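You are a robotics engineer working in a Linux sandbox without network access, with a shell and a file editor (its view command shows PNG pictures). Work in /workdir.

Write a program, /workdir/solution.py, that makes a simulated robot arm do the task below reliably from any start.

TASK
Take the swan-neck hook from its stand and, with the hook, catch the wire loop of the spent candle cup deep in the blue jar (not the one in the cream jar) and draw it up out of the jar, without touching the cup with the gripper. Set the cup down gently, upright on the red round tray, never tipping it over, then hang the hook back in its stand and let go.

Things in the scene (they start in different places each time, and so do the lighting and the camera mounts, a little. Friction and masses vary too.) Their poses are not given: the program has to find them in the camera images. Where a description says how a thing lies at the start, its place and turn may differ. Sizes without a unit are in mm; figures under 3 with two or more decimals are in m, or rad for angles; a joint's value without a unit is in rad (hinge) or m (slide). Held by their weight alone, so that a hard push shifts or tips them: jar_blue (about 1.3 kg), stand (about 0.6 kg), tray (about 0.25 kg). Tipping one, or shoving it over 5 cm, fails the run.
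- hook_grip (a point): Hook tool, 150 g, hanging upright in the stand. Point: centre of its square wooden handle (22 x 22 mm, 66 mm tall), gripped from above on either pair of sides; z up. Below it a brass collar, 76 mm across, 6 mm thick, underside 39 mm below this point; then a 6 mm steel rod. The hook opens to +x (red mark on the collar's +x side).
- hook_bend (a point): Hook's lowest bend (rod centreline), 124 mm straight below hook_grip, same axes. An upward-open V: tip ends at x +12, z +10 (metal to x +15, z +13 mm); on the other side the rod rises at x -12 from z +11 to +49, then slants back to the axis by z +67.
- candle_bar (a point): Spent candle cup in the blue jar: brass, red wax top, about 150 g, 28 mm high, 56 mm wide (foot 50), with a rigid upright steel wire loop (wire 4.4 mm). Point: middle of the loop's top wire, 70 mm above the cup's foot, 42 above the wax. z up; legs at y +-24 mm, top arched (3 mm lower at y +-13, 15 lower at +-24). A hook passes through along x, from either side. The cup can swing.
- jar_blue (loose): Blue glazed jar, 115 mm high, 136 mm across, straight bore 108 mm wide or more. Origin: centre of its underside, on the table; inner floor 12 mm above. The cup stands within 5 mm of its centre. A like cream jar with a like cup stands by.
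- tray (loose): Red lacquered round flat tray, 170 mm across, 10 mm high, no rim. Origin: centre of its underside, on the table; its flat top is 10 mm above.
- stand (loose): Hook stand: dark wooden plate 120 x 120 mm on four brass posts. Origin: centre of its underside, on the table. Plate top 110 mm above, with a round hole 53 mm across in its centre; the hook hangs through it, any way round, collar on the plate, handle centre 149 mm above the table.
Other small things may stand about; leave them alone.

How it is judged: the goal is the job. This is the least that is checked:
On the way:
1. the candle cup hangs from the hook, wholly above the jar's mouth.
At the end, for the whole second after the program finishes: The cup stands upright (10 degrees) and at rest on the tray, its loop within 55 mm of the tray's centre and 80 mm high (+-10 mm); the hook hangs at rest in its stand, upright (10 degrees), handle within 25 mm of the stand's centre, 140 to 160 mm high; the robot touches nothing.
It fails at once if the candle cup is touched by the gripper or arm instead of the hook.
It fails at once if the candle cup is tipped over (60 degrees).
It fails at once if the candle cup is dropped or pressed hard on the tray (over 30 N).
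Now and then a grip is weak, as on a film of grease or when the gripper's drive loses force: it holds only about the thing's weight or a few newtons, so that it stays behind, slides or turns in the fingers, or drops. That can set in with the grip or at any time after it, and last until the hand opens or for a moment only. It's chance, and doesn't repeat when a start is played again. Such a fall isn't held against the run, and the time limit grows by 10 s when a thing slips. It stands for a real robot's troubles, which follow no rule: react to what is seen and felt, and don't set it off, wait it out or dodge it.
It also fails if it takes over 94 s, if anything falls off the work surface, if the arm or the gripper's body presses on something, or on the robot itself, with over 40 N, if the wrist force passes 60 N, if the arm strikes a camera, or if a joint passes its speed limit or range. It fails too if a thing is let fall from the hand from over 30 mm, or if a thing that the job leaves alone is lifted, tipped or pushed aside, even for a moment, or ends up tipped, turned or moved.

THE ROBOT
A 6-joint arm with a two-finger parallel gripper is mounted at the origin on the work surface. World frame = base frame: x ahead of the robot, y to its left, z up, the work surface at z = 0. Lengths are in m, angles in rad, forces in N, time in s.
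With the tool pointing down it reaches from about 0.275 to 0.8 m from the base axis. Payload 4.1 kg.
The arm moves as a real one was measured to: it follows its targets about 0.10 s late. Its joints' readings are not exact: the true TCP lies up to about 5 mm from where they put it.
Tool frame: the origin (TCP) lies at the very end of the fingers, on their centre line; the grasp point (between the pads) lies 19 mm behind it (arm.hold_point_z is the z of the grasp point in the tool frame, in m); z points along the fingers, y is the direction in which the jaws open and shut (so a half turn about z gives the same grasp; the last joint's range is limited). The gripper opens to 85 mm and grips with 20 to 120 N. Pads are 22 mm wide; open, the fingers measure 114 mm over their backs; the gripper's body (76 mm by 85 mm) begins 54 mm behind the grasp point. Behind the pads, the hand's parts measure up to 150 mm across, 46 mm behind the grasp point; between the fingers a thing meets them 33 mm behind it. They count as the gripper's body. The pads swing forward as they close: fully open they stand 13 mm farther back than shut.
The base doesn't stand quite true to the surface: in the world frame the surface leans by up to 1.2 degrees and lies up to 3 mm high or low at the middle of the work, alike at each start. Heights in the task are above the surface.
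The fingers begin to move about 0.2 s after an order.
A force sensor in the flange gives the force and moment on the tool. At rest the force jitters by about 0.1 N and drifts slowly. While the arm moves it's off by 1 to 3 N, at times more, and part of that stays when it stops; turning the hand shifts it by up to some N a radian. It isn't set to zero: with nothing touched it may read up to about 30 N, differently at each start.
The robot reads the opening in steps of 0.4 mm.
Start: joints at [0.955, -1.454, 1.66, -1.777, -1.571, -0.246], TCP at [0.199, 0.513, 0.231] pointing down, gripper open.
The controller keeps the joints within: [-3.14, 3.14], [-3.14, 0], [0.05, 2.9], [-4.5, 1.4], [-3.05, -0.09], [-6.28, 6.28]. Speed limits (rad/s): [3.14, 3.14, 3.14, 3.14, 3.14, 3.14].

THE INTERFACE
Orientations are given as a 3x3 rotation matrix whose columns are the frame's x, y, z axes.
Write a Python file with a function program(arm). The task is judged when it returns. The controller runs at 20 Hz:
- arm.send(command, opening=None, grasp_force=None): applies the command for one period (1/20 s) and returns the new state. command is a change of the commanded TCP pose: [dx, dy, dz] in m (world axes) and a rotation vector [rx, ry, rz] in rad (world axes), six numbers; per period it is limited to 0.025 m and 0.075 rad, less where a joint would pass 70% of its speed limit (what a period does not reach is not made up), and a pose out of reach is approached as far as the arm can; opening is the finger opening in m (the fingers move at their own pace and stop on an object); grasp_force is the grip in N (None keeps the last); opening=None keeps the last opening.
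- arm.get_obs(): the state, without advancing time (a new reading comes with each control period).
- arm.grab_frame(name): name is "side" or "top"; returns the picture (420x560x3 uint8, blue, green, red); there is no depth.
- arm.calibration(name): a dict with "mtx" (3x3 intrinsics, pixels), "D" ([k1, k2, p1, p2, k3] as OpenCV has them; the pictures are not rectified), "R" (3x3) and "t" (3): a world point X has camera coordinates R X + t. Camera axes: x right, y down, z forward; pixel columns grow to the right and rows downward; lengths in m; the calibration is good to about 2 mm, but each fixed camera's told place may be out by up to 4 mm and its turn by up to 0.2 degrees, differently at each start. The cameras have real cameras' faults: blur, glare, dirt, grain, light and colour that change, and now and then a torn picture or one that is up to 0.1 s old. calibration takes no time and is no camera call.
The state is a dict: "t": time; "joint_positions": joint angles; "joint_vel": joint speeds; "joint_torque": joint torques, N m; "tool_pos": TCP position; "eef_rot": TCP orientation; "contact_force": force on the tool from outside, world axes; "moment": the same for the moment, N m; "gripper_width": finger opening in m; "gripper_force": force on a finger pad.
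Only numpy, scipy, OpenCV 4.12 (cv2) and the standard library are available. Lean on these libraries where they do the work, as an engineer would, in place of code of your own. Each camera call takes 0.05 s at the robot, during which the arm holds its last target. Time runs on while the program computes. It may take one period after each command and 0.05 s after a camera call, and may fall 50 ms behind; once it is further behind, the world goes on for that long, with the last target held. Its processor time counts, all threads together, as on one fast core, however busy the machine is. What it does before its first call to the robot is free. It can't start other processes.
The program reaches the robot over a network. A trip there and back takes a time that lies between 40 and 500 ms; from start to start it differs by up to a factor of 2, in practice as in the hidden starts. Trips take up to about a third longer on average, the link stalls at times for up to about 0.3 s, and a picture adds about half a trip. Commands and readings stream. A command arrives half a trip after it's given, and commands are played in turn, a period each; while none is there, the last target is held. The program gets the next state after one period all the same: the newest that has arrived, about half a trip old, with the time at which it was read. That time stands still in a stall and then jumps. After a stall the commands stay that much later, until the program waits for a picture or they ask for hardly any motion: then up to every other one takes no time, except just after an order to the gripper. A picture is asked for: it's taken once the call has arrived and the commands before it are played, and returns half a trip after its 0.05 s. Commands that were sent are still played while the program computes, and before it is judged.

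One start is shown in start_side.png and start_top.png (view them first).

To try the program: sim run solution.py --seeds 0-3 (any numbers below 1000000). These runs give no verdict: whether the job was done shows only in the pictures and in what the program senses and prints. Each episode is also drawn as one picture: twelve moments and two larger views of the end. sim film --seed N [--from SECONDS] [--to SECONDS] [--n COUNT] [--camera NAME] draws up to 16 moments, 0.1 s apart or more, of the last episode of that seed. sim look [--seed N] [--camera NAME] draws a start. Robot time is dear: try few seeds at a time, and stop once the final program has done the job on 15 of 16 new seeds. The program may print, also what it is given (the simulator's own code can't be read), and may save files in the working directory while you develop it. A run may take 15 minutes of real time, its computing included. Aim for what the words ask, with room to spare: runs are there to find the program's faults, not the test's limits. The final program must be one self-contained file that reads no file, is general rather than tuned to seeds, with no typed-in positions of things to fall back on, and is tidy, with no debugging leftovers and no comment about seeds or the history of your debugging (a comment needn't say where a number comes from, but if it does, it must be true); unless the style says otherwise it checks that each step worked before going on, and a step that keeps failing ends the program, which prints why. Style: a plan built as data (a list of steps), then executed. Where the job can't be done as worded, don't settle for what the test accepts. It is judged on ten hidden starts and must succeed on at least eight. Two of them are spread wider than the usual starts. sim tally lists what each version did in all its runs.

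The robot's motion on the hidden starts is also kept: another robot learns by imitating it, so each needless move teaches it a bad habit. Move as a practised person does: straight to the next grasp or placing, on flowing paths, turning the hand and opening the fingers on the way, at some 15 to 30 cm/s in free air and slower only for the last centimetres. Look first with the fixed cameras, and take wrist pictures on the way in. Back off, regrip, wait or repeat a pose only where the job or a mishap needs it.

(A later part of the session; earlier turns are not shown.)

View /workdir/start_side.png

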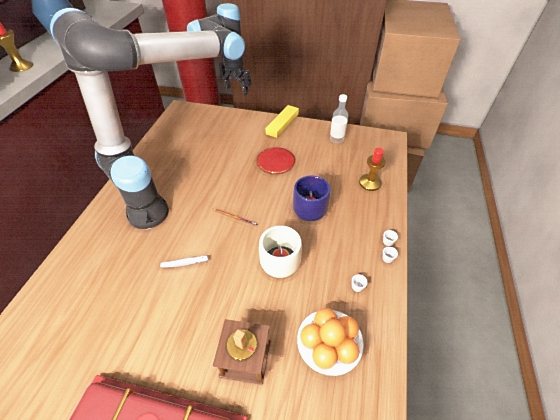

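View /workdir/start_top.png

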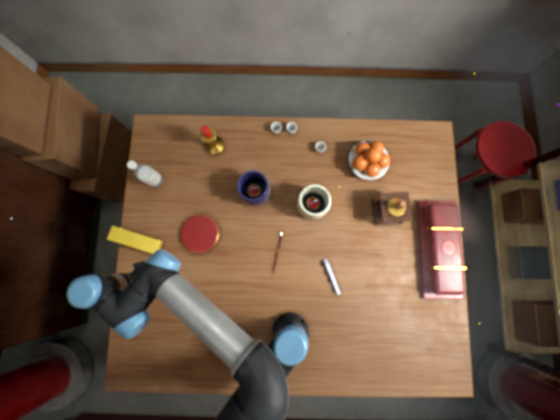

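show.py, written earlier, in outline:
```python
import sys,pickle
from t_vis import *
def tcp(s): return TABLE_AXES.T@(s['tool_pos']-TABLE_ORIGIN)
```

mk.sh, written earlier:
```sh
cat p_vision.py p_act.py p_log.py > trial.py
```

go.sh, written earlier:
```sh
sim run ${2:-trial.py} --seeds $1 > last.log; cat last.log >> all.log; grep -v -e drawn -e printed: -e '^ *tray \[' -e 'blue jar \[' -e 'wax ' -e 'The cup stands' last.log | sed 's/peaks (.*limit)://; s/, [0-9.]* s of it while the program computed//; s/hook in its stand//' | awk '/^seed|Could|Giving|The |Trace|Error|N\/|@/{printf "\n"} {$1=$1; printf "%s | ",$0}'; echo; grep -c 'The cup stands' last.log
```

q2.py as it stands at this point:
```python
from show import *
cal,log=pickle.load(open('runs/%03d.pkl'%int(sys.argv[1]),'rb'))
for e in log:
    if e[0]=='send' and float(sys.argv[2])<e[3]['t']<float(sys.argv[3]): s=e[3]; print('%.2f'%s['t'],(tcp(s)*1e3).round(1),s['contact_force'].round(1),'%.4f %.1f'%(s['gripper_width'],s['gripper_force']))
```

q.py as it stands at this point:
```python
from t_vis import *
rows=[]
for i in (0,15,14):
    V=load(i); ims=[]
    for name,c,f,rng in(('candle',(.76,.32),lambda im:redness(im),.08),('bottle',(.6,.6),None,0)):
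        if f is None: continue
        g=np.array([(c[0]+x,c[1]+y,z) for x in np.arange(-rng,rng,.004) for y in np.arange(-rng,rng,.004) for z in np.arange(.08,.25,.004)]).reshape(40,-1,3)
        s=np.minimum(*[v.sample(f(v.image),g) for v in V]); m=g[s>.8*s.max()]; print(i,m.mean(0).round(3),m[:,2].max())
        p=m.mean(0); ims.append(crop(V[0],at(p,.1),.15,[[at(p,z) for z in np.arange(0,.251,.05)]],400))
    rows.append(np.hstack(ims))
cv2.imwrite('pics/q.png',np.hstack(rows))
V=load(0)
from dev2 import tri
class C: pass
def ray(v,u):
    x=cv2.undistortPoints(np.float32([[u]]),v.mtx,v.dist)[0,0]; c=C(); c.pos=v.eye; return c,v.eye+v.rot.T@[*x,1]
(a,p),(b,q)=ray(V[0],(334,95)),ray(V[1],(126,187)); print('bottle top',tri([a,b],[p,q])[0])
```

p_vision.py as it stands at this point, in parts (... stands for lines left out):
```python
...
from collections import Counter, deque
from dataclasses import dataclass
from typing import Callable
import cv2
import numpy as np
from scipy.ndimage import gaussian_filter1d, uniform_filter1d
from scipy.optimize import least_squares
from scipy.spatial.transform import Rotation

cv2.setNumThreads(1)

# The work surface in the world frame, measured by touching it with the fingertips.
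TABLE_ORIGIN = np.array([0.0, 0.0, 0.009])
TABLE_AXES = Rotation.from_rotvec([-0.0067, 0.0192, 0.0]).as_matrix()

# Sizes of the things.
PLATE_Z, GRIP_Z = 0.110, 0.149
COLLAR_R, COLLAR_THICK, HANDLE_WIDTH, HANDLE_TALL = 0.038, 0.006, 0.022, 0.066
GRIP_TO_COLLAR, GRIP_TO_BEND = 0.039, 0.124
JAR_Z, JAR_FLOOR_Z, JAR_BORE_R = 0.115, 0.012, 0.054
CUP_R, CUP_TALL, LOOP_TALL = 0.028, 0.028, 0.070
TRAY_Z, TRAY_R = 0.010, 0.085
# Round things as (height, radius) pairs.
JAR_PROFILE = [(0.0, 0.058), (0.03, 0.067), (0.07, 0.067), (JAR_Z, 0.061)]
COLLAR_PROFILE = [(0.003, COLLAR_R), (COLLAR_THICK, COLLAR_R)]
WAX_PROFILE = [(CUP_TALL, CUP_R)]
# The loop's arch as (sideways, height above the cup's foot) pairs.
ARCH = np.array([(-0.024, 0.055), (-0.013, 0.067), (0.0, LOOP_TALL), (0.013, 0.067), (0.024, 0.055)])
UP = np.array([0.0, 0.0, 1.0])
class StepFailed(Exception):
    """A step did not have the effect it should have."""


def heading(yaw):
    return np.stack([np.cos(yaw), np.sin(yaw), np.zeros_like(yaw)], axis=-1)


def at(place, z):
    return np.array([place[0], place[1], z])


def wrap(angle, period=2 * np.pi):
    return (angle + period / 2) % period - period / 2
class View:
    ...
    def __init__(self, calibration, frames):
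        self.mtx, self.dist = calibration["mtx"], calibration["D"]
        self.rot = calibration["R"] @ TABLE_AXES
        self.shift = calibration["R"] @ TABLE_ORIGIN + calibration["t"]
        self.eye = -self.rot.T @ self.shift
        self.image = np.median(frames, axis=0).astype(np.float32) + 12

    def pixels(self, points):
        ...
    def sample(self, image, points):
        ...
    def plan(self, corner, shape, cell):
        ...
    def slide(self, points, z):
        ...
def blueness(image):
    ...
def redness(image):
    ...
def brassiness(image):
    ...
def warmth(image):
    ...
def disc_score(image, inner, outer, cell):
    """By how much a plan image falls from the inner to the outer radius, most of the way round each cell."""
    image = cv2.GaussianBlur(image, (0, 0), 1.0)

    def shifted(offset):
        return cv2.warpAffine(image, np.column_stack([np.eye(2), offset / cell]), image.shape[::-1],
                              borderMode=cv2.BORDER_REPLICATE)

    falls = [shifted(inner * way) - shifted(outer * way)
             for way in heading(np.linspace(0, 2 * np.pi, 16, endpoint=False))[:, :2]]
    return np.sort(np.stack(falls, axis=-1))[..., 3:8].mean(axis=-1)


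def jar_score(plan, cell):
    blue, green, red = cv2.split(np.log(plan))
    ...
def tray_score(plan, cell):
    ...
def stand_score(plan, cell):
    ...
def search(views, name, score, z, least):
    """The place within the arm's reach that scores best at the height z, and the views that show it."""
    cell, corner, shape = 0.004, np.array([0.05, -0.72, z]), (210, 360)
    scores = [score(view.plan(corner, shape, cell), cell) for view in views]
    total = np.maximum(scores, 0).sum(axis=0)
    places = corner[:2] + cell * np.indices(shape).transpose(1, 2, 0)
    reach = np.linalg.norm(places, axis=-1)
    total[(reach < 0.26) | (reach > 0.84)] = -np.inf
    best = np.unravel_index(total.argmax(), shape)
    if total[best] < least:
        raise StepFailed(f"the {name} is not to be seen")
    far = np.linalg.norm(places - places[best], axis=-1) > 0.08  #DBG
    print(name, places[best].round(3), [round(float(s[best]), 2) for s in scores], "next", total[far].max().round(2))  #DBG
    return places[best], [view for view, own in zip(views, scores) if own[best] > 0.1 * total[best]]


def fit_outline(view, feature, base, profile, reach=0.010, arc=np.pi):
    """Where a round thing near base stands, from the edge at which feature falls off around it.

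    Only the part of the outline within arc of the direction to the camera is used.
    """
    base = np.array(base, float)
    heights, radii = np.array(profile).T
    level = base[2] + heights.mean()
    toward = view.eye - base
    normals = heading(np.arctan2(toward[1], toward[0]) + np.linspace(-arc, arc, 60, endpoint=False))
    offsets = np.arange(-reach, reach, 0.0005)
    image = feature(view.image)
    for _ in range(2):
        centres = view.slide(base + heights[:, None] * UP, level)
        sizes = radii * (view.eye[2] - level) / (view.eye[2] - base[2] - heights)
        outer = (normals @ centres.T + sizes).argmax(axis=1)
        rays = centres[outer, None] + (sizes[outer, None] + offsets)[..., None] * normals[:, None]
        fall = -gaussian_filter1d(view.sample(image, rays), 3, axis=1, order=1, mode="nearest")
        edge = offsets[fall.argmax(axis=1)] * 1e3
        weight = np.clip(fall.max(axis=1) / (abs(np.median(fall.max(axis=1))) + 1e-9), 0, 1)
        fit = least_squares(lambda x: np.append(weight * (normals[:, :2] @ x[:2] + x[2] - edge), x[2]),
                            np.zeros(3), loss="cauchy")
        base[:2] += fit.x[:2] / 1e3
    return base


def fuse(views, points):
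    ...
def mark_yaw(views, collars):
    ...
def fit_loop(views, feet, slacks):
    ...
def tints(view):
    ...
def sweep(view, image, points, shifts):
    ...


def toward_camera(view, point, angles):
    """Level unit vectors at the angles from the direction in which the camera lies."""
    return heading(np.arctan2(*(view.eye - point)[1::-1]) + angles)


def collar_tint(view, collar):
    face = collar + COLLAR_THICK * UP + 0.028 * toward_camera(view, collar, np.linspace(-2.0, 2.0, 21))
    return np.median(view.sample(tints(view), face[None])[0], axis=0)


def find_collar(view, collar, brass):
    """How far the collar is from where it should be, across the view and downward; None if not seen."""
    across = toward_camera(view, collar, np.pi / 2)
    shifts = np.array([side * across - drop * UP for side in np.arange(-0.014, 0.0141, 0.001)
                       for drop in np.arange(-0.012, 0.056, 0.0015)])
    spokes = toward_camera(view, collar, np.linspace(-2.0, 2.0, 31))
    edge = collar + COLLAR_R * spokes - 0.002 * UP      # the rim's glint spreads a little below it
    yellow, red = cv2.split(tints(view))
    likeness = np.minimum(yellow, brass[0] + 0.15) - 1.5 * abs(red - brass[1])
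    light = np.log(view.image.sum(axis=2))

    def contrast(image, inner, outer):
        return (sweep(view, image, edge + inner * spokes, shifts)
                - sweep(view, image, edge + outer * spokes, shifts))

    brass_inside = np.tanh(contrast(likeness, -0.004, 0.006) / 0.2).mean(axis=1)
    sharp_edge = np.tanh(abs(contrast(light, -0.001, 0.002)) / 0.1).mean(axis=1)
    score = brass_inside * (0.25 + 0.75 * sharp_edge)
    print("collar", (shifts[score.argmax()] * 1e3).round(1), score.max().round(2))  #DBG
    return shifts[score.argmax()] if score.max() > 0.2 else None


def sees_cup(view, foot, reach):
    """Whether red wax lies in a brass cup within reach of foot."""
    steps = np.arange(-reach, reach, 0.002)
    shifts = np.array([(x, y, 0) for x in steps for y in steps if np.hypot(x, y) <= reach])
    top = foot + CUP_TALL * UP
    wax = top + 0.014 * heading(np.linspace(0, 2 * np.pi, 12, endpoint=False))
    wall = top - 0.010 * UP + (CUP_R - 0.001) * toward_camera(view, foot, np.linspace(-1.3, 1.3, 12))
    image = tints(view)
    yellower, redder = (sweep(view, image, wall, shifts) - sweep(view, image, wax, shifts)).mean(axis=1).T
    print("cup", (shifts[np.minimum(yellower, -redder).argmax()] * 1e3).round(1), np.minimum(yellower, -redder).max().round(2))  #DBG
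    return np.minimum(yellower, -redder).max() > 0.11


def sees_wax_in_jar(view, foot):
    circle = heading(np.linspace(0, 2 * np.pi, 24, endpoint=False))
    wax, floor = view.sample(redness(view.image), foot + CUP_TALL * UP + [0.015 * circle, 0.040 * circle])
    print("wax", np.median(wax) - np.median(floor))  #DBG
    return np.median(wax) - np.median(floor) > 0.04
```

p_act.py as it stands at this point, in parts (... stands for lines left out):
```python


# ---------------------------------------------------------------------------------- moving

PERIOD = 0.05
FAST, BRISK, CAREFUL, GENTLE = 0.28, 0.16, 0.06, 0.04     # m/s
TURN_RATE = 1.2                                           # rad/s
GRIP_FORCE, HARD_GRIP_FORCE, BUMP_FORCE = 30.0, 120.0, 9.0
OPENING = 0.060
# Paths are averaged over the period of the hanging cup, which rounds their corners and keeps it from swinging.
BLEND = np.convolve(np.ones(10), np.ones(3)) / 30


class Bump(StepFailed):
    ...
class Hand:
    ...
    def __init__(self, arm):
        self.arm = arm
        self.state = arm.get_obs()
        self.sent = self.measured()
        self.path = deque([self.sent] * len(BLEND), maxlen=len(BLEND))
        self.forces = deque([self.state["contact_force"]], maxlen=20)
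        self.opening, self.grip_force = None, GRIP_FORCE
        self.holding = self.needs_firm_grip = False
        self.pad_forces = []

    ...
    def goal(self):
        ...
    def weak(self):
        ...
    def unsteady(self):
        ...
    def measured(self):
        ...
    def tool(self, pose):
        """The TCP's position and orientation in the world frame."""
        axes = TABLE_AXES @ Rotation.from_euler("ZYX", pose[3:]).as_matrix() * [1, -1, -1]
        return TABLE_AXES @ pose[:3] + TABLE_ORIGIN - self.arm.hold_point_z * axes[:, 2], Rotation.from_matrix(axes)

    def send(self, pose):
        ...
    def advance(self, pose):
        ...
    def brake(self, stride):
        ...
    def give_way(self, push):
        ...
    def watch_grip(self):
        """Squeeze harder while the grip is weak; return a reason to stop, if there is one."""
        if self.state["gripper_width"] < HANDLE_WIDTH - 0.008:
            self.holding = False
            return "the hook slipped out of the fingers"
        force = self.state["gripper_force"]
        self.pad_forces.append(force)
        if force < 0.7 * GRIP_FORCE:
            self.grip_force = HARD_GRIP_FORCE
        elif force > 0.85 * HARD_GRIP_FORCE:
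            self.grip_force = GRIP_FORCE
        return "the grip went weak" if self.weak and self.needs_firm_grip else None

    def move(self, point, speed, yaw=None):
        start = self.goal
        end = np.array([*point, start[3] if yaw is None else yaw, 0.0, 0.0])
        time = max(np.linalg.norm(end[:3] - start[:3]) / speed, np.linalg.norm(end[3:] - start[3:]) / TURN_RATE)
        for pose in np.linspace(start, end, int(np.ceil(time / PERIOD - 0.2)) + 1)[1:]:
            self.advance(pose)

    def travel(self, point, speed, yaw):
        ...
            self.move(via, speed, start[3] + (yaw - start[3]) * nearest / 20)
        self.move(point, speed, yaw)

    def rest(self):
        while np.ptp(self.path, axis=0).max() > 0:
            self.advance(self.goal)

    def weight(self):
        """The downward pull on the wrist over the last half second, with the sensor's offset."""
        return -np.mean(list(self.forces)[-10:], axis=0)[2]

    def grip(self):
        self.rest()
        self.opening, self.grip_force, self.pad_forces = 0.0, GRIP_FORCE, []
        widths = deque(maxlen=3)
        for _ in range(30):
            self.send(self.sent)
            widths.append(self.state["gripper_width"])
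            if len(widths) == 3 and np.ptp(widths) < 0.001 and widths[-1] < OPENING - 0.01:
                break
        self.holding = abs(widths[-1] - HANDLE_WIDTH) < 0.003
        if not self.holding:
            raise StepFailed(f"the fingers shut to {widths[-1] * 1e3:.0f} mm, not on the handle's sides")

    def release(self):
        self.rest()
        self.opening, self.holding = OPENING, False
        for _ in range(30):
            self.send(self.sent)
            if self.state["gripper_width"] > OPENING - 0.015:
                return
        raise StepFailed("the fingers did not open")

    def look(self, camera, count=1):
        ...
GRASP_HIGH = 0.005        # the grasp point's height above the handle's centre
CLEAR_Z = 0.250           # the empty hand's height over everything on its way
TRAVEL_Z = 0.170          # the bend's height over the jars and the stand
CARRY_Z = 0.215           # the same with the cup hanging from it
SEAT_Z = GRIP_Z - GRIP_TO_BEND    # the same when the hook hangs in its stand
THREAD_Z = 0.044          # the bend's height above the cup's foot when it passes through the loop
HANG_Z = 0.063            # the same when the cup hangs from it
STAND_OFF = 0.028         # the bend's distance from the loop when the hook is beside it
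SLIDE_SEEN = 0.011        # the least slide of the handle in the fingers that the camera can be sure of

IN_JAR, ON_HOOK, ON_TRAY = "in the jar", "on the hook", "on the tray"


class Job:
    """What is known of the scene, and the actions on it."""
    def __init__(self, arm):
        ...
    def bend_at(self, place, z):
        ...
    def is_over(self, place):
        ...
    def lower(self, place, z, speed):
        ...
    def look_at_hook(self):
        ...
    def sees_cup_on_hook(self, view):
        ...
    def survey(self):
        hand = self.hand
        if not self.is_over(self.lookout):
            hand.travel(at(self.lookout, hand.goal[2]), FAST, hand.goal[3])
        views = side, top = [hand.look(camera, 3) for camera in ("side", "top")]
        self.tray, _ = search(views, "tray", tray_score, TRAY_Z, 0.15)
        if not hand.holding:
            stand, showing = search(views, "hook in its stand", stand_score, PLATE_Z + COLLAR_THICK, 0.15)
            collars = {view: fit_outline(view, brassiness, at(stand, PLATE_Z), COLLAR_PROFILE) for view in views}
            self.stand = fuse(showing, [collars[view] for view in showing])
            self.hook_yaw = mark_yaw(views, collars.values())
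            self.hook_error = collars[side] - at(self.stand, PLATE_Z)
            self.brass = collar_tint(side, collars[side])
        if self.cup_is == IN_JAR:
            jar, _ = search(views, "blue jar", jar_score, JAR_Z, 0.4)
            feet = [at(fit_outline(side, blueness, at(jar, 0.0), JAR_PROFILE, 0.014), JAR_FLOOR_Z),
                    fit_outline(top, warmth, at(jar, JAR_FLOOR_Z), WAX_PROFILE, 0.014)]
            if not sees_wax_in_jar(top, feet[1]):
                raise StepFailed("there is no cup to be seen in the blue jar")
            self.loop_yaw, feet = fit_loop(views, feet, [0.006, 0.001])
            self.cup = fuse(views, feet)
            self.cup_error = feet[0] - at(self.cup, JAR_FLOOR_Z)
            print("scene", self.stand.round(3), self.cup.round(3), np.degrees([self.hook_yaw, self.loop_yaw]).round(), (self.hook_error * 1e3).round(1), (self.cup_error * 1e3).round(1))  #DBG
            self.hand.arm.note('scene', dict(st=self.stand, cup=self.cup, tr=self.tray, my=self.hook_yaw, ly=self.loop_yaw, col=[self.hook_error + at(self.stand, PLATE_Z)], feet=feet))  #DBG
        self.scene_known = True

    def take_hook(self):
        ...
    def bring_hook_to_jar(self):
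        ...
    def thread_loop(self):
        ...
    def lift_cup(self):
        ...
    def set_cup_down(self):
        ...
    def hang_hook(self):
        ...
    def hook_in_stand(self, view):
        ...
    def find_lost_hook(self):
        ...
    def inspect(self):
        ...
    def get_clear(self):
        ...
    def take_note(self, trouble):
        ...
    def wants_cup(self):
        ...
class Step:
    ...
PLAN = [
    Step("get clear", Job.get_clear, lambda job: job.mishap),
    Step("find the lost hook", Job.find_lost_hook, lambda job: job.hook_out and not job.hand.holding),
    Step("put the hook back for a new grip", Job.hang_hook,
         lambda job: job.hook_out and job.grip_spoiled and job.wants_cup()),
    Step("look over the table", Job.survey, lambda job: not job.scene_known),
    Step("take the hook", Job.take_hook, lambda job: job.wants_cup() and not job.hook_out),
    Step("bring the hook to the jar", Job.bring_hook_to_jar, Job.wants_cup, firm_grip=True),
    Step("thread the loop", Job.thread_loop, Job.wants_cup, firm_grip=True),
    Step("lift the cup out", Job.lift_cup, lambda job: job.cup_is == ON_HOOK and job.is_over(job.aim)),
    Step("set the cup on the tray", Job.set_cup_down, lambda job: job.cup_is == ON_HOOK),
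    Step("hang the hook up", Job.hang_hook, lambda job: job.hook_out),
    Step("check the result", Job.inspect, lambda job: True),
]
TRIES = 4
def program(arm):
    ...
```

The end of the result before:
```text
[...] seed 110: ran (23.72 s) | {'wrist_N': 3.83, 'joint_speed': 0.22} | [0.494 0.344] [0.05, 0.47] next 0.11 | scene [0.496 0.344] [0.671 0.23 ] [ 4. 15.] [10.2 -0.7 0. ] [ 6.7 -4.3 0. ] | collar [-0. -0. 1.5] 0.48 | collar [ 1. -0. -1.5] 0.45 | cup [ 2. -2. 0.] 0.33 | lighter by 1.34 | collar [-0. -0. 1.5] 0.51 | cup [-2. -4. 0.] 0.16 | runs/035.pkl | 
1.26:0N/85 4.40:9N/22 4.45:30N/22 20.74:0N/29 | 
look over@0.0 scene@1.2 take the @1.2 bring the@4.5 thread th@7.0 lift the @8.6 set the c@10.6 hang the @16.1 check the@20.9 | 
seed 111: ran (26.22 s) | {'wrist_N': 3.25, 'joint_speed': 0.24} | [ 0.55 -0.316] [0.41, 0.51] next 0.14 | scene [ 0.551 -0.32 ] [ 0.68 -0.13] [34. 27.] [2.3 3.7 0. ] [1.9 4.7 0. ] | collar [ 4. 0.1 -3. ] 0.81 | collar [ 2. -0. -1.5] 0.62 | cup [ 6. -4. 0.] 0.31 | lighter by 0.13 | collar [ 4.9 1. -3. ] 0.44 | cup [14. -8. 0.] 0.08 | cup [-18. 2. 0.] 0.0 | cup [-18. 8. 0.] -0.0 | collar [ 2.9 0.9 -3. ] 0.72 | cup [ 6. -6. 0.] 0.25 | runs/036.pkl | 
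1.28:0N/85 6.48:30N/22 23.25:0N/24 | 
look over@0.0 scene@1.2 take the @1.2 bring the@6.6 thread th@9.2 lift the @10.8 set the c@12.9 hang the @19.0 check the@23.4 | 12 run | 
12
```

```bash
cd /workdir; sed -i 's/np.arange(-0.012, 0.056, 0.0015)/np.arange(-0.021, 0.056, 0.0015)/' p_vision.py; cat > q.py <<'E'
from show import *
import io,contextlib
A_=[];b_=[];ims=[];info=[]
for r in list(range(11,38)):
    cal,log=pickle.load(open('runs/%03d.pkl'%int(r),'rb')); 
    sc=[e[2] for e in log if e[0]=='note' and e[1]=='scene'][0]
    A=[e for e in log if e[0]=='frame']; F=[e for e in A[6:] if e[1]=='side']
    V=[View(cal[n],[e[2] for e in A[:6] if e[1]==n]) for n in('side','top')]
    col=[fit_outline(v,brassiness,at(sc['st'],PLATE_Z),COLLAR_PROFILE) for v in V]; both=fuse(V,col)
    err=col[0]-at(both,PLATE_Z); br=collar_tint(V[0],col[0])
    if r in(19,26,30,34,35,33): ims.append(np.vstack([crop(v,c,.06,[ring(c+.005*UP,.038)]) for v,c in zip(V,col)]))
    e=F[0]; v=View(cal['side'],[e[2]]); c=tcp(e[3])+(.0187-.044)*UP+err
    with contextlib.redirect_stdout(io.StringIO()): sh=find_collar(v,c,br)
    lev=(v.slide(c+sh,c[2])-c)[:2]
    x=heading(sc['my'])[:2]; x2=heading(sc['my']+wrap(sc['ly']-sc['my'],np.pi))[:2]
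    lev2=lev+((sc['st']-both)@x)*x2
    K=lambda p:np.array([[1,0,-p[1],p[0]],[0,1,p[0],p[1]]])
    tw=toward_camera(v,c,0.)[:2]
    A_.append(np.c_[K(c)-np.outer(x2,x)@K(sc['st']),tw]); b_.append(lev2*1e3)
    cuperr=(sc['feet'][0][:2]-sc['cup'])
    # weights
    S=[e for e in log if e[0]=='send']; P=np.array([tcp(e[3]) for e in S]); fz=np.array([e[3]['contact_force'][2] for e in S]); bend=P[:,2]+.0187-.129
    near=np.linalg.norm(P[:,:2]-sc['tr'],axis=1)<.05; low=np.where(near)[0][bend[near].argmin()]; i=np.arange(len(P))
    w=[fz[near&(i<low)&(bend>.08)&(bend<.11)].mean(),fz[near&(i<low)&(bend>.08)&(bend<.2)].mean(),fz[near&(bend<.066)].mean(),fz[near&(i>low)&(bend>.075)&(bend<.13)].mean()]
    print(r,'d',((col[0]-col[1])[:2]*1e3).round(),'lev',(lev*1e3).round(),'miss',((lev+err[:2]-cuperr)*1e3).round(),'turn',round(np.degrees(wrap(sc['ly']-sc['my'],np.pi))),'st',sc['st'].round(2),np.round(np.array(w)-w[2],1))
A=np.vstack(A_);b=np.concatenate(b_)
for cols in([0,1,2,3,4],[0,1,2,4],[2,4],[0,1,2]):
    M=A[:,cols]; x=np.linalg.lstsq(M,b)[0]; res=(b-M@x); print(cols,x.round(1),(np.sqrt(np.diag(np.linalg.inv(M.T@M)))*res.std()).round(1),res.reshape(-1,2).std(0),b.reshape(-1,2).std(0))
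cv2.imwrite('pics/q.png',np.hstack(ims))
E
python3 q.py
```

View /workdir/pics/q.png

```text
11 d [0. 5.] lev [ 0. -2.] miss [1. 4.] turn 3 st [ 0.43 -0.35] [-1.6 -1.6  0.   0.2]
12 d [3. 1.] lev [3. 2.] miss [4. 1.] turn 13 st [ 0.42 -0.39] [-1.4 -1.3  0.  -0.9]
13 d [1. 1.] lev [1. 0.] miss [2. 1.] turn -45 st [ 0.43 -0.26] [-1.  -0.9  0.   0.5]
14 d [1. 6.] lev [-1.  1.] miss [-1.  2.] turn 1 st [ 0.46 -0.4 ] [-1.1 -1.1  0.  -0.2]
15 d [-1. -1.] lev [-3. -1.] miss [-3. -0.] turn 38 st [ 0.47 -0.33] [-2.2 -2.   0.  -0.5]
16 d [-2.  4.] lev [1. 0.] miss [0. 2.] turn 29 st [ 0.42 -0.46] [-1.5 -1.4  0.  -1. ]
17 d [-6.  3.] lev [-0.  1.] miss [1. 3.] turn -45 st [ 0.5  -0.34] [-1.9 -1.6  0.  -0.1]
18 d [-1.  7.] lev [-1.  6.] miss [-1.  7.] turn 28 st [ 0.48 -0.36] [-1.5 -1.3  0.  -0.3]
19 d [  5. -10.] lev [-4.  8.] miss [-2.  8.] turn -41 st [0.37 0.45] [-1.1 -1.1  0.  -0.1]
20 d [-6.  1.] lev [ 1. -8.] miss [ 1. -9.] turn -44 st [0.42 0.35] [-1.5 -1.4  0.  -0.4]
21 d [2. 5.] lev [ 2. -1.] miss [1. 4.] turn -11 st [0.33 0.27] [-0.9 -1.1  0.  -0.2]
22 d [ 1. -8.] lev [-4.  0.] miss [-4.  1.] turn 13 st [0.57 0.42] [-1.2 -1.2  0.  -0.2]
23 d [-7.  3.] lev [-0.  3.] miss [0. 5.] turn -50 st [0.38 0.39] [-2.  -1.8  0.  -0.5]
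24 d [-3.  0.] lev [1. 0.] miss [ 3. -1.] turn 15 st [ 0.38 -0.28] [-0.7 -1.   0.   0.3]
25 d [-2.  1.] lev [ 4. -2.] miss [ 5. -0.] turn -80 st [ 0.6  -0.37] [-1.7 -1.5  0.   0.3]
26 d [ 0. -7.] lev [-4.  5.] miss [-3.  3.] turn -1 st [0.5 0.5] [-1.7 -1.4  0.  -0.2]
27 d [0. 4.] lev [ 3. -3.] miss [ 4. -1.] turn -31 st [ 0.38 -0.3 ] [-1.4 -1.6  0.   0.6]
28 d [-7. -0.] lev [-5. 16.] miss [-5. 15.] turn 87 st [ 0.49 -0.24] [-0.7 -1.1  0.  -0.4]
29 d [-3. -6.] lev [ 3. -1.] miss [1. 3.] turn 41 st [ 0.48 -0.22] [-0.6 -0.6  0.  -0.5]
30 d [ 3. -5.] lev [-2. -2.] miss [-2. -2.] turn -13 st [0.39 0.43] [-1.2 -1.1  0.  -0.1]
31 d [-3.  5.] lev [-1. -4.] miss [-2. -3.] turn 57 st [0.62 0.25] [-1.4 -1.   0.  -0.4]
32 d [-1.  1.] lev [-4.  1.] miss [-4.  4.] turn 14 st [0.53 0.48] [-1.2 -1.2  0.  -0.4]
33 d [-5. -6.] lev [8. 4.] miss [8. 9.] turn 6 st [ 0.5 -0.4] [-1.6 -1.5  0.  -0.9]
34 d [-0. 11.] lev [-5. -5.] miss [-3.  0.] turn -9 st [0.54 0.42] [-1.5 -1.4  0.  -0.3]
35 d [10. -0.] lev [5. 2.] miss [3. 5.] turn 11 st [0.5  0.34] [-2.1 -1.9  0.  -0.2]
36 d [5. 7.] lev [ 4. -2.] miss [ 4. -3.] turn -7 st [ 0.55 -0.32] [-1.  -0.9  0.   0.1]
37 d [2. 8.] lev [-1. 11.] miss [-2.  8.] turn 87 st [ 0.39 -0.31] [-0.1 -0.4  0.  -0.1]
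[0, 1, 2, 3, 4] [-4.6  1.4 -6.   2.9 -2.4] [2.  1.6 1.7 3.  1.6] [1.6259348  4.30127474] [2.93693581 4.84679883]
[0, 1, 2, 4] [-3.1  1.2 -6.4 -2.8] [1.2 1.6 1.7 1.5] [1.63273394 4.30688586] [2.93693581 4.84679883]
[2, 4] [-6.3 -4.4] [1.5 1. ] [1.55505908 4.67962965] [2.93693581 4.84679883]
[0, 1, 2] [-3.6  3.4 -6.2] [1.2 1.1 1.7] [2.23182634 4.18642591] [2.93693581 4.84679883]
```

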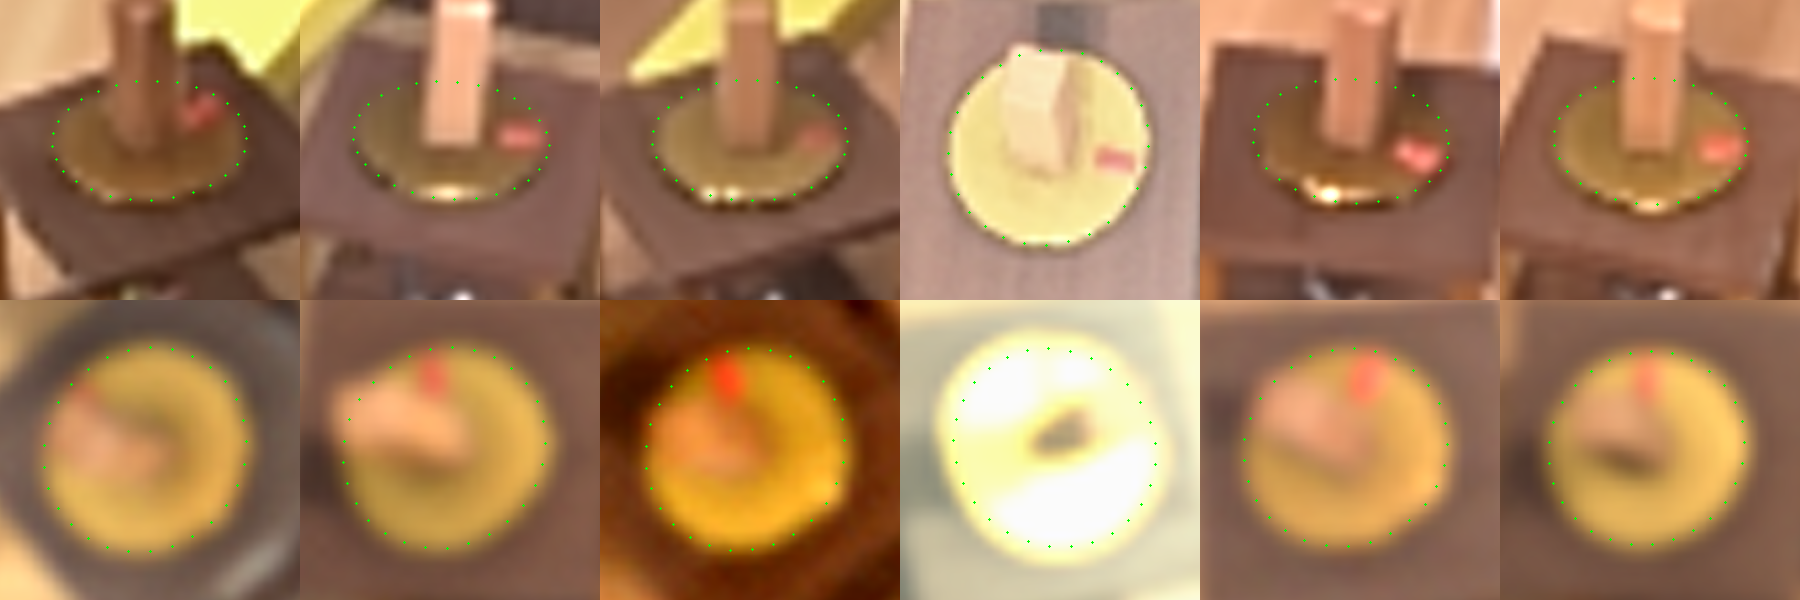

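```bash
cd /workdir; python3 - <<'E'
def rep(s,a,b):
    assert s.count(a)==1,(s.count(a),a); return s.replace(a,b)
s=open('p_vision.py').read()
s=rep(s,'''TABLE_AXES = Rotation.from_rotvec([-0.0067, 0.0192, 0.0]).as_matrix()
''','''TABLE_AXES = Rotation.from_rotvec([-0.0067, 0.0192, 0.0]).as_matrix()
# The same as the arm's readings have it; their steady error was fitted to pictures of the held hook.
ARM_ORIGIN = TABLE_ORIGIN + [0.003, -0.0012, 0.0]
ARM_AXES = Rotation.from_rotvec([0.0, 0.0, 0.0064]).as_matrix() @ TABLE_AXES
''')
s=rep(s,"TRAY_Z, TRAY_R = 0.010, 0.085","TRAY_Z = 0.010")
s=rep(s,"COLLAR_R * spokes - 0.002 * UP      # the rim's glint spreads a little below it","COLLAR_R * spokes")
s=rep(s,"and the views that show it.","and which view shows it best.")
s=rep(s,"[view for view, own in zip(views, scores) if own[best] > 0.1 * total[best]]","np.argmax([own[best] for own in scores])")
s=rep(s,''', reach=0.010, arc=np.pi):
    """Where a round thing near base stands, from the edge at which feature falls off around it.

    Only the part of the outline within arc of the direction to the camera is used.
    """''',''', reach=0.010):
    """Where a round thing near base stands, from the edge at which feature falls off around it."""''')
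s=rep(s,'''    toward = view.eye - base
    normals = heading(np.arctan2(toward[1], toward[0]) + np.linspace(-arc, arc, 60, endpoint=False))
''','''    normals = circle(60)
''')
s=rep(s,'''def at(place''','''def circle(count):
    return heading(np.linspace(0, 2 * np.pi, count, endpoint=False))


def at(place''')
s=rep(s,'''shifted(outer * way)
             for way in heading(np.linspace(0, 2 * np.pi, 16, endpoint=False))[:, :2]]''','shifted(outer * way) for way in circle(16)[:, :2]]')
s=rep(s,"heading(np.linspace(0, 2 * np.pi, 12, endpoint=False))","circle(12)")
s=rep(s,"    circle = heading(np.linspace(0, 2 * np.pi, 24, endpoint=False))\n","")
s=rep(s,"[0.015 * circle, 0.040 * circle]","[0.015 * circle(24), 0.040 * circle(24)]")
s=rep(s,'''def fuse(''','''def agreed(points, trusted):
    """Each view's place of one thing; the trusted one for both if they differ by more than the cameras can."""
    return points if np.linalg.norm(points[0] - points[1]) < 0.018 else [points[trusted]] * 2


def fuse(''')
s=rep(s,'''def collar_tint(view, collar):
''','''def collar_tint(view, collar):
    """The tints of the collar's brass in this light."""
''')
open('p_vision.py','w').write(s)

s=open('p_act.py').read()
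s=s.replace("TABLE_AXES","ARM_AXES").replace("TABLE_ORIGIN","ARM_ORIGIN")
s=rep(s,"TURN_RATE = 1.2 ","TURN_RATE = 1.0 ")
s=rep(s,"orientation in the world frame","orientation in the arm's frame")
s=rep(s,"self.holding = self.needs_firm_grip = False\n        self.pad_forces = []","""self.holding = False
        self.needs_firm_grip = False
        self.faltered = False       # the present grip has been weak at some time
        self.pad_forces = []        # since the hook was last looked at""")
s=rep(s,"            self.grip_force = HARD_GRIP_FORCE\n","            self.grip_force, self.faltered = HARD_GRIP_FORCE, True\n")
s=rep(s,'''0.0, 0.0])
        time''','''0.0, 0.0])
        if max(np.linalg.norm(start[:2]), np.linalg.norm(end[:2])) > 0.74:
            speed = min(speed, 0.2)     # the elbow has to turn fast near full reach
        time''')
a=s.index("    def weight"); b=s.index("    def release")
s=s[:a]+'''    def weight(self):
        """The downward pull on the wrist over the last second, with the sensor's offset."""
        return -np.mean(self.forces, axis=0)[2]

    def grip(self):
        self.rest()
        self.opening, self.grip_force, self.faltered, self.pad_forces = 0.0, GRIP_FORCE, False, []
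        widths = {}     # by time of reading, as a stalled link repeats the last one
        for _ in range(40):
            self.send(self.sent)
            width = widths[self.state["t"]] = self.state["gripper_width"]
            if width < OPENING - 0.01 and np.ptp(list(widths.values())[-3:]) < 0.001:
                break
        self.holding = abs(width - HANDLE_WIDTH) < 0.003
        if not self.holding:
            raise StepFailed(f"the fingers shut to {width * 1e3:.0f} mm, not on the handle's sides")

'''+s[b:]
s=rep(s,"for _ in range(30):","for _ in range(40):")
s=s[:s.index("SLIDE_SEEN = ")]+'''SLIDE_SEEN = 0.014        # the least slide of the handle that the camera alone can be sure of

IN_JAR, THREADED, ON_HOOK, ON_TRAY = "in the jar", "threaded", "on the hook", "on the tray"


class Job:
    """What is known of the scene, and the actions on it."""

    def __init__(self, arm):
        self.hand = Hand(arm)
        self.lookout = self.hand.goal[:2].copy()        # from here the arm hides nothing
        # Found by the cameras.
        self.stand = self.cup = self.tray = None        # places
        self.hook_yaw = self.loop_yaw = None
        self.hook_error = self.cup_error = None         # the side camera's place less the fused one
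        self.brass = None
        # Settled on the way.
        self.grip_yaw = None        # the hand's yaw at the stand
        self.through = None         # the direction in which the hook passes through the loop
        self.aim = None             # the hand's place when the bend is under the loop
        self.beside = None          # while the hook is in the loop: the place to draw it back to
        self.slide = 0.0            # how far the handle has slid down in the fingers
        # Progress.
        self.cup_is = IN_JAR
        self.scene_known = False
        self.hook_out = False       # taken from its stand and not yet back in it
        self.grip_spoiled = False
        self.mishap = False

    def wants_cup(self):
        return self.cup_is == IN_JAR

    def is_over(self, place):
        return np.linalg.norm(self.hand.goal[:2] - place) < 0.005

    def bend_at(self, place, z):
        """The grasp point that puts the hook's bend at the place and the height z."""
        return at(place, z + GRIP_TO_BEND + GRASP_HIGH + self.slide)

    def lower(self, place, z, speed):
        """Bring the bend down to the height z, unless it is lower already."""
        if self.hand.goal[2] > self.bend_at(place, z)[2]:
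            self.hand.move(self.bend_at(place, z), speed)

    def lift(self, place, z, speed):
        """Bring the bend up to the height z, unless it is higher already."""
        if self.hand.goal[2] < self.bend_at(place, z)[2]:
            self.hand.move(self.bend_at(place, z), speed)

    def held_collar(self):
        """Where the side camera should see the collar if the handle has not slid."""
        return self.hand.sent[:3] - (GRIP_TO_COLLAR + GRASP_HIGH) * UP + self.hook_error

    def look_at_hook(self):
        """Measure the handle's slide; return the side view and the collar's shift in it, or None."""
        hand = self.hand
        for count in (1, 3):
            view = hand.look("side", count)
            shift = find_collar(view, self.held_collar(), self.brass)
            if shift is not None and (hand.faltered or -shift[2] < self.slide + SLIDE_SEEN):
                break
        if shift is not None:
            self.slide = max(-shift[2], 0.0) if hand.faltered or -shift[2] > SLIDE_SEEN else 0.0
        elif hand.faltered:
            self.slide = max(self.slide, SLIDE_SEEN / 2)
        hand.pad_forces.clear()
        return view, shift

    def sees_cup_on_hook(self, view):
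        foot = self.held_collar() - (GRIP_TO_BEND - GRIP_TO_COLLAR + self.slide + HANG_Z) * UP
        return sees_cup(view, foot, 0.02) or sees_cup(self.hand.look("side", 3), foot, 0.02)

    def seated_collar(self, view):
        """Where the side view has the collar lying on the stand's plate; None if it is not there."""
        seat = at(self.stand, PLATE_Z) + self.hook_error
        shift = find_collar(view, seat, self.brass)
        if shift is None:
            return None
        collar = fit_outline(view, brassiness, view.slide(seat + shift, PLATE_Z), COLLAR_PROFILE)
        return collar if np.linalg.norm(collar - seat) < 0.022 else None

    def find_hook(self, views):
        stand, clearer = search(views, "hook in its stand", stand_score, PLATE_Z + COLLAR_THICK, 0.15)
        collars = agreed([fit_outline(view, brassiness, at(stand, PLATE_Z), COLLAR_PROFILE)
                          for view in views], clearer)
        self.stand, self.hook_yaw = fuse(views, collars), mark_yaw(views, collars)
        self.hook_error = collars[0] - at(self.stand, PLATE_Z)
        self.brass = collar_tint(views[0], collars[0])

    def find_loop(self, views):
        """The top camera sees the whole cup; the side camera sees the jar and the top of the loop."""
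        side, top = views
        jar, _ = search(views, "blue jar", jar_score, JAR_Z, 0.4)
        feet = [at(fit_outline(side, blueness, at(jar, 0.0), JAR_PROFILE, 0.014), JAR_FLOOR_Z),
                fit_outline(top, warmth, at(jar, JAR_FLOOR_Z), WAX_PROFILE, 0.014)]
        if not sees_wax_in_jar(top, feet[1]):
            raise StepFailed("there is no cup to be seen in the blue jar")
        self.loop_yaw, feet = fit_loop(views, agreed(feet, 1), [0.006, 0.001])
        self.cup = fuse(views, feet)
        self.cup_error = feet[0] - at(self.cup, JAR_FLOOR_Z)
        print("scene", self.stand.round(3), self.cup.round(3), np.degrees([self.hook_yaw, self.loop_yaw]).round(), (self.hook_error * 1e3).round()[:2], (self.cup_error * 1e3).round()[:2])  #DBG
        self.hand.arm.note('scene', dict(st=self.stand, cup=self.cup, tr=self.tray, my=self.hook_yaw, ly=self.loop_yaw, col=[self.hook_error + at(self.stand, PLATE_Z)], feet=feet))  #DBG

    # The actions of the plan.

    def survey(self):
        hand = self.hand
        hand.travel(at(self.lookout, hand.goal[2]), FAST, hand.goal[3]) if not self.is_over(self.lookout) else None
        views = [hand.look(camera, 3) for camera in ("side", "top")]
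        self.tray, _ = search(views, "tray", tray_score, TRAY_Z, 0.15)
        if not hand.holding:
            self.find_hook(views)
        self.find_loop(views)
        self.scene_known = True

    def take_hook(self):
        hand = self.hand
        self.grip_yaw = hand.goal[3] + wrap(self.hook_yaw - hand.goal[3], np.pi)
        hand.opening = OPENING
        if not self.is_over(self.stand):
            hand.travel(at(self.stand, CLEAR_Z), FAST, self.grip_yaw)
        if hand.goal[2] > GRIP_Z + 0.025:
            hand.move(at(self.stand, GRIP_Z + 0.025), BRISK, self.grip_yaw)
        hand.move(at(self.stand, GRIP_Z + GRASP_HIGH), CAREFUL, self.grip_yaw)
        try:
            hand.grip()
        except StepFailed:
            self.scene_known = False
            raise
        self.hook_out, self.grip_spoiled, self.slide = True, False, 0.0

    def bring_hook_to_jar(self):
        hand = self.hand
        turn = wrap(self.loop_yaw - self.hook_yaw, np.pi)
        self.through = heading(self.hook_yaw + turn)[:2]
        beside = self.cup - STAND_OFF * self.through
        self.lift(hand.goal, TRAVEL_Z - 0.01, BRISK)
        hand.travel(self.bend_at(beside, TRAVEL_Z), FAST, self.grip_yaw + turn)
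        self.lower(beside, JAR_Z + 0.025, BRISK)
        view, shift = self.look_at_hook()
        if self.slide > SLIDE_SEEN:
            self.grip_spoiled = True
            raise StepFailed(f"the handle slid {self.slide * 1e3:.0f} mm in the fingers")
        self.aim = self.cup
        if shift is not None:
            self.aim = self.cup - self.misalignment(view, shift)

    def misalignment(self, view, shift):
        """How far the hook is off the loop, as the side camera has both, so that its own error drops out."""
        collar = self.held_collar()
        seen = view.slide(collar + shift, collar[2] - self.slide)
        miss = (seen - collar + self.hook_error - self.cup_error)[:2]
        along, across = toward_camera(view, collar, np.array([0.0, np.pi / 2]))[:, :2]
        print("miss", (miss * 1e3).round())  #DBG
        # Along the line of sight the picture is less sure, so only part of the miss is believed.
        return np.clip(miss @ across, -0.009, 0.009) * across + np.clip(0.6 * miss @ along, -0.008, 0.008) * along

    def thread_loop(self):
        z = JAR_FLOOR_Z + THREAD_Z
        beside = self.aim - STAND_OFF * self.through
        self.lower(beside, JAR_Z, STEADY)
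        self.lower(beside, z + 0.02, STEADY)
        self.lower(beside, z, CAREFUL)
        self.beside = beside
        self.hand.move(self.bend_at(self.aim + 0.003 * self.through, z), 0.05)
        self.beside, self.cup_is = None, THREADED

    def lift_cup(self):
        self.lift(self.aim, JAR_FLOOR_Z + HANG_Z + 0.01, CAREFUL)
        self.lift(self.aim, CARRY_Z, BRISK)
        view, _ = self.look_at_hook()
        if not self.sees_cup_on_hook(view):
            self.cup_is, self.scene_known = IN_JAR, False
            raise StepFailed("the cup did not come up with the hook")
        self.cup_is = ON_HOOK

    def set_cup_down(self):
        hand, landing = self.hand, TRAY_Z + HANG_Z
        if not self.is_over(self.tray):
            hand.travel(self.bend_at(self.tray, CARRY_Z), LADEN, hand.goal[3])
        self.lower(self.tray, landing + 0.055, BRISK)
        if hand.unsteady:
            self.look_at_hook()
        self.lower(self.tray, landing + 0.02, BRISK)
        self.lower(self.tray, landing - 0.005, GENTLE)
        laden = hand.weight()
        try:
            self.lower(self.tray, TRAY_Z + THREAD_Z, GENTLE)
        except Bump:
            # The bend has met the wax, which tells how low it hangs.
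            self.slide += hand.sent[2] - self.bend_at(self.tray, TRAY_Z + CUP_TALL + 0.005)[2]
            self.lift(self.tray, TRAY_Z + THREAD_Z, GENTLE)
        self.cup_is, self.beside = ON_TRAY, self.tray - (STAND_OFF + 0.01) * self.through
        hand.move(self.bend_at(self.beside, TRAY_Z + THREAD_Z), CAREFUL)
        self.beside = None
        self.lift(hand.goal, TRAVEL_Z, BRISK)
        print("lighter by", round(laden - hand.weight(), 2))  #DBG
        if hand.faltered or laden - hand.weight() < 0.2:
            view, _ = self.look_at_hook()
            if not sees_cup(view, at(self.tray, TRAY_Z), 0.03) and self.sees_cup_on_hook(view):
                self.cup_is = ON_HOOK
                raise StepFailed("the cup is still on the hook")

    def hang_hook(self):
        hand = self.hand
        if not self.is_over(self.stand):
            hand.travel(self.bend_at(self.stand, TRAVEL_Z), FAST, self.grip_yaw)
        for z in (PLATE_Z + 0.045, SEAT_Z + 0.045):
            self.lower(self.stand, z, STEADY)
            if hand.unsteady:
                self.look_at_hook()
        # The arm is too stiff to feel for the plate, so the collar is let go just above it.
        gap = 0.010 if hand.faltered or self.slide > 0 else 0.004
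        self.lower(self.stand, SEAT_Z + gap + 0.015, STEADY)
        try:
            self.lower(self.stand, SEAT_Z + gap, GENTLE)
            hand.rest()
        except Bump:
            print("The collar met the plate early; letting go there.")
        hand.release()
        self.hook_out = False

    def inspect(self):
        hand = self.hand
        hand.move(at(hand.goal, CLEAR_Z), BRISK)
        for count in (1, 3):
            side, top = hand.look("side", count), hand.look("top", count)
            hung = self.seated_collar(side) is not None
            served = any(sees_cup(view, at(self.tray, TRAY_Z), 0.035) for view in (top, side))
            if hung and served:
                return
        if not hung:
            raise StepFailed("the hook is not to be seen in its stand")
        self.cup_is, self.scene_known = IN_JAR, False
        raise StepFailed("the cup is not to be seen on the tray")

    def take_note(self, trouble):
        """What a failed step means for the rest of the job."""
        self.mishap = True
        if self.hand.holding and (self.hand.weak or self.is_over(self.stand)):
            self.grip_spoiled = True
        if isinstance(trouble, Bump) and self.wants_cup():
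            self.scene_known = False

    def get_clear(self):
        """After a mishap: out of the loop and up into free air."""
        hand = self.hand
        if not hand.holding:
            hand.release()
            hand.move(at(hand.goal, max(hand.goal[2], CLEAR_Z)), BRISK)
        elif not (self.wants_cup() and self.is_over(self.stand)):
            if self.beside is not None:
                hand.move(at(self.beside, hand.goal[2]), CAREFUL)
            self.lift(hand.goal, CARRY_Z if self.cup_is in (THREADED, ON_HOOK) else TRAVEL_Z, BRISK)
        self.beside, self.mishap = None, False

    def find_lost_hook(self):
        view = self.hand.look("side", 3)
        collar = self.seated_collar(view)
        if collar is None:
            raise StepFailed("it is not in its stand, the only place I can pick it up from")
        self.hook_yaw, self.hook_out = mark_yaw([view], [collar]), False


# ---------------------------------------------------------------------------------- the plan

@dataclass(frozen=True)
class Step:
    name: str
    action: Callable
    needed: Callable
    firm_grip: bool = False     # a weak grip breaks this step off


PLAN = [
    Step("get clear", Job.get_clear, lambda job: job.mishap),
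    Step("find the lost hook", Job.find_lost_hook, lambda job: job.hook_out and not job.hand.holding),
    Step("put the hook back for a new grip", Job.hang_hook,
         lambda job: job.hook_out and job.grip_spoiled and job.wants_cup()),
    Step("look over the table", Job.survey, lambda job: not job.scene_known),
    Step("take the hook", Job.take_hook, lambda job: job.wants_cup() and not job.hook_out),
    Step("bring the hook to the jar", Job.bring_hook_to_jar, Job.wants_cup, firm_grip=True),
    Step("thread the loop", Job.thread_loop, Job.wants_cup, firm_grip=True),
    Step("lift the cup out", Job.lift_cup, lambda job: job.cup_is == THREADED),
    Step("set the cup on the tray", Job.set_cup_down, lambda job: job.cup_is == ON_HOOK),
    Step("hang the hook up", Job.hang_hook, lambda job: job.hook_out),
    Step("confirm the result", Job.inspect, lambda job: True),
]
'''+s[s.index("TRIES = 4"):]
s=rep(s,'''        hand.travel(at(self.lookout, hand.goal[2]), FAST, hand.goal[3]) if not self.is_over(self.lookout) else None
''','''        if not self.is_over(self.lookout):
            hand.move(at(hand.goal, max(hand.goal[2], CLEAR_Z)), BRISK)
            hand.travel(at(self.lookout, hand.goal[2]), FAST, hand.goal[3])
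''')
s=rep(s,'''FAST, BRISK, CAREFUL, GENTLE = 0.28, 0.16, 0.06, 0.04     # m/s
TURN_RATE = 1.0                                           # rad/s
GRIP_FORCE, HARD_GRIP_FORCE, BUMP_FORCE = 30.0, 120.0, 9.0''','''FAST, LADEN, BRISK, STEADY, CAREFUL, GENTLE = 0.28, 0.25, 0.17, 0.13, 0.06, 0.04    # m/s
TURN_RATE = 1.0     # rad/s
GRIP_FORCE, HARD_GRIP_FORCE, BUMP_FORCE = 30.0, 120.0, 9.0      # N''')
open('p_act.py','w').write(s)
E
cat > p_fault.py <<'E'

_mode=int(open('mode').read()) if False else MODE
_send=_Rec.send; _note=_Rec.note
_F=dict(n=0,step='',done=False,on=False)
def _fnote(s,n,d=None):
    if n!='scene': _F['step']=n; _F['n']=0
    _note(s,n,d)
def _fsend(s,c,opening=None,grasp_force=None):
    _F['n']+=1; st,n=_F['step'],_F['n']
    trig=lambda name,k: (not _F['done']) and st.startswith(name) and n==k
    if trig(*{1:('bring',5),2:('bring',1),3:('thread',27),4:('none',0),5:('set the',20),6:('bring',35)}[_mode]): _F['on']=_F['done']=True; _F['k']=0
    if _F['on'] and opening>0: _F['on']=False
    if _F['on']:
        _F['k']+=1
        if _mode==2: opening=.035
    r=dict(_send(s,c,opening,grasp_force))
    if _F['on']:
        if _mode==2: r['gripper_force']=30.; r['gripper_width']=.022 if _F['k']<14 else 0.0
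        else: r['gripper_force']*=.15
    return r
_Rec.send=_fsend; _Rec.note=_fnote
if _mode==4:
    _tl=Job.misalignment
    def _mis(self,v,sh):
        m=_tl(self,v,sh)
        if not _F['done']: _F['done']=True; return m+.018*self.through
        return m
    Job.misalignment=_mis
E
sh mk.sh; for m in 1 2 3 4 5 6; do (echo "MODE=$m"; cat trial.py p_fault.py) > fault.py; sh go.sh $((m+1)) fault.py; done
```

```text

seed 2: ran (29.53 s) | {'wrist_N': 5.39, 'joint_speed': 0.25} | [ 0.53 -0.384] [0.51, 0.24] next 0.1 | scene [ 0.532 -0.384] [0.605 0.1 ] [48. 30.] [-0. 2.] [0. 1.] | 
Could not bring the hook to the jar: the grip went weak. | collar [ 3.6 1.8 -16.5] 0.6 | collar [ 3.6 1.8 -15. ] 0.62 | collar [3. 0.4 1.5] 0.6 | miss [2. 3.] | collar [ 1. 0.1 -1.5] 0.6 | cup [ 4. -4. 0.] 0.34 | lighter by 1.78 | collar [ 1.8 0.9 -13.5] 0.92 | cup [ 7. -1. 0.] 0.23 | runs/038.pkl | 
1.45:0N/85 6.79:30N/22 7.30:117N/21 8.04:0N/27 9.59:31N/22 26.35:1N/22 | 
look over@0.0 scene@1.4 take the @1.4 bring the@6.9 get clear@7.3 put the h@7.3 take the @8.2 bring the@9.7 thread th@13.1 lift the @14.6 set the c@16.7 hang the @21.2 confirm t@26.6 | 1 run | 
1

seed 3: ran (29.99 s) | {'wrist_N': 3.63, 'joint_speed': 0.27} | [ 0.426 -0.348] [0.4, 0.51] next 0.1 | scene [ 0.428 -0.348] [ 0.568 -0.151] [-6. -3.] [0. 2.] [-0. -3.] | 
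Could not bring the hook to the jar: the hook slipped out of the fingers. | collar [-0.8 -0.6 -0. ] 0.86 | collar [-1. -0.2 -4.5] 0.71 | miss [0. 2.] | collar [-1. -0.2 -1.5] 0.78 | cup [-2. -4. 0.] 0.41 | lighter by 1.42 | collar [-0.8 -0.6 -0. ] 0.85 | cup [ 1. -1. 0.] 0.21 | runs/039.pkl | 
1.36:0N/85 6.45:30N/22 6.86:4N/22 6.91:0N/29 11.05:29N/22 26.98:6N/22 27.03:0N/29 | 
look over@0.0 scene@1.3 take the @1.3 bring the@6.6 get clear@7.4 find the @8.0 take the @9.1 bring the@11.2 thread th@13.8 lift the @15.2 set the c@17.3 hang the @22.3 confirm t@27.2 | 1 run | 
1

seed 4: ran (39.66 s) | {'wrist_N': 3.11, 'joint_speed': 0.27} | [ 0.422 -0.388] [0.41, 0.23] next 0.09 | scene [ 0.422 -0.393] [0.606 0.175] [ 8. 21.] [1. 0.] [-0. 1.] | collar [-2. -0.3 1.5] 0.82 | miss [-1. 1.] | 
Could not thread the loop: the grip went weak. | collar [-0.8 -0.7 -1.5] 0.53 | collar [ 1.5 1.3 -7.5] 0.61 | collar [-2. -0.3 3. ] 0.8 | miss [-1. 2.] | collar [-0. -0. -1.5] 0.52 | cup [-0. -0. 0.] 0.45 | lighter by 0.69 | collar [-0. -0. 1.5] 0.82 | cup [ 3. -1. 0.] 0.35 | runs/040.pkl | 
1.12:0N/85 6.53:30N/22 11.90:117N/21 18.53:0N/24 20.09:29N/22 36.52:10N/22 36.57:0N/28 | 
look over@0.0 scene@1.1 take the @1.1 bring the@6.6 thread th@10.4 get clear@11.9 put the h@12.9 take the @18.7 bring the@20.2 thread th@24.0 lift the @25.5 set the c@27.5 hang the @31.5 confirm t@36.7 | 1 run | 
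1

seed 5: ran (34.62 s) | {'wrist_N': 3.16, 'joint_speed': 0.47} | [ 0.426 -0.256] [0.17, 0.46] next 0.1 | scene [ 0.43 -0.256] [ 0.439 -0.041] [36. -9.] [1. 0.] [-1. -1.] | collar [0.9 0.4 1.5] 0.39 | miss [2. 3.] | collar [-0.9 -0.4 3. ] 0.54 | cup [ 16. -12. 0.] -0.03 | cup [ 14. -14. 0.] -0.02 | 
Could not lift the cup out: the cup did not come up with the hook. | scene [ 0.43 -0.256] [ 0.44 -0.042] [36. -3.] [1. 0.] [-1. -1.] | collar [-0. -0. -0.] 0.45 | miss [1. 1.] | collar [ 0.9 0.3 -0. ] 0.46 | cup [-2. -0. 0.] 0.23 | lighter by 0.76 | collar [0.9 0.5 1.5] 0.95 | cup [ 5. -1. 0.] 0.26 | runs/041.pkl | 
1.15:0N/85 5.95:31N/22 31.68:0N/24 | 
look over@0.0 scene@1.1 take the @1.1 bring the@6.0 thread th@8.6 lift the @10.1 get clear@12.6 look over@12.6 scene@16.4 bring the@16.4 thread th@19.4 lift the @20.9 set the c@22.9 hang the @27.4 confirm t@31.8 | 1 run | 
1

seed 6: ran (30.46 s) | {'wrist_N': 3.22, 'joint_speed': 0.4} | [ 0.458 -0.396] [0.35, 0.17] next 0.08 | scene [ 0.46 -0.4 ] [ 0.554 -0.207] [-28. -27.] [0. 3.] [0. 2.] | 
Could not bring the hook to the jar: the grip went weak. | collar [1. 0.3 3. ] 0.69 | miss [1. 3.] | collar [ 1.9 0.5 -0. ] 0.54 | cup [ 4. -4. 0.] 0.29 | collar [ 4. 0.5 -3. ] 0.42 | lighter by 0.96 | collar [ 1. 0.2 -4.5] 0.31 | cup [12. 10. 0.] 0.2 | collar [1.6 1.2 1.5] 0.68 | collar [0.8 0.6 1.5] 0.67 | collar [0.8 0.6 1.5] 0.86 | cup [-1. -1. 0.] 0.28 | runs/042.pkl | 
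1.23:0N/85 6.53:29N/22 7.67:21N/22 7.72:12N/22 7.78:36N/22 7.83:117N/21 27.59:0N/23 | 
look over@0.0 scene@1.2 take the @1.2 bring the@6.6 get clear@7.9 bring the@8.0 thread th@9.6 lift the @11.1 set the c@13.1 hang the @20.7 confirm t@27.7 | 1 run | 
1

seed 7: ran (37.49 s) | {'wrist_N': 3.45, 'joint_speed': 0.27} | [ 0.414 -0.46 ] [0.47, -0.93] next 0.1 | scene [ 0.415 -0.46 ] [ 0.547 -0.042] [-2. 27.] [-1. 2.] [-0. 1.] | 
Could not bring the hook to the jar: the grip went weak. | collar [-2.1 -2.1 1.5] 0.65 | collar [-1.4 -1.4 -1.5] 0.7 | 
Could not bring the hook to the jar: the grip went weak. | collar [-1.4 -1.4 -6. ] 0.72 | collar [-1.4 -1.4 -6. ] 0.7 | collar [-0. -0. -1.5] 0.72 | miss [-0. 0.] | collar [-1. -0.2 -3. ] 0.74 | cup [-0. -4. 0.] 0.26 | lighter by 0.89 | collar [-0.7 -0.7 -0. ] 0.88 | cup [ 1. -1. 0.] 0.28 | runs/043.pkl | 
1.07:0N/85 6.53:30N/22 8.47:117N/21 13.13:0N/25 14.58:30N/22 14.83:16N/22 14.88:4N/22 15.62:0N/27 16.98:31N/22 34.59:0N/26 | 
look over@0.0 scene@1.0 take the @1.0 bring the@6.6 get clear@8.5 put the h@8.6 take the @13.3 bring the@14.7 get clear@15.0 put the h@15.0 take the @15.8 bring the@17.1 thread th@20.3 lift the @21.8 set the c@23.7 hang the @29.0 confirm t@34.7 | 1 run | 
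1
```

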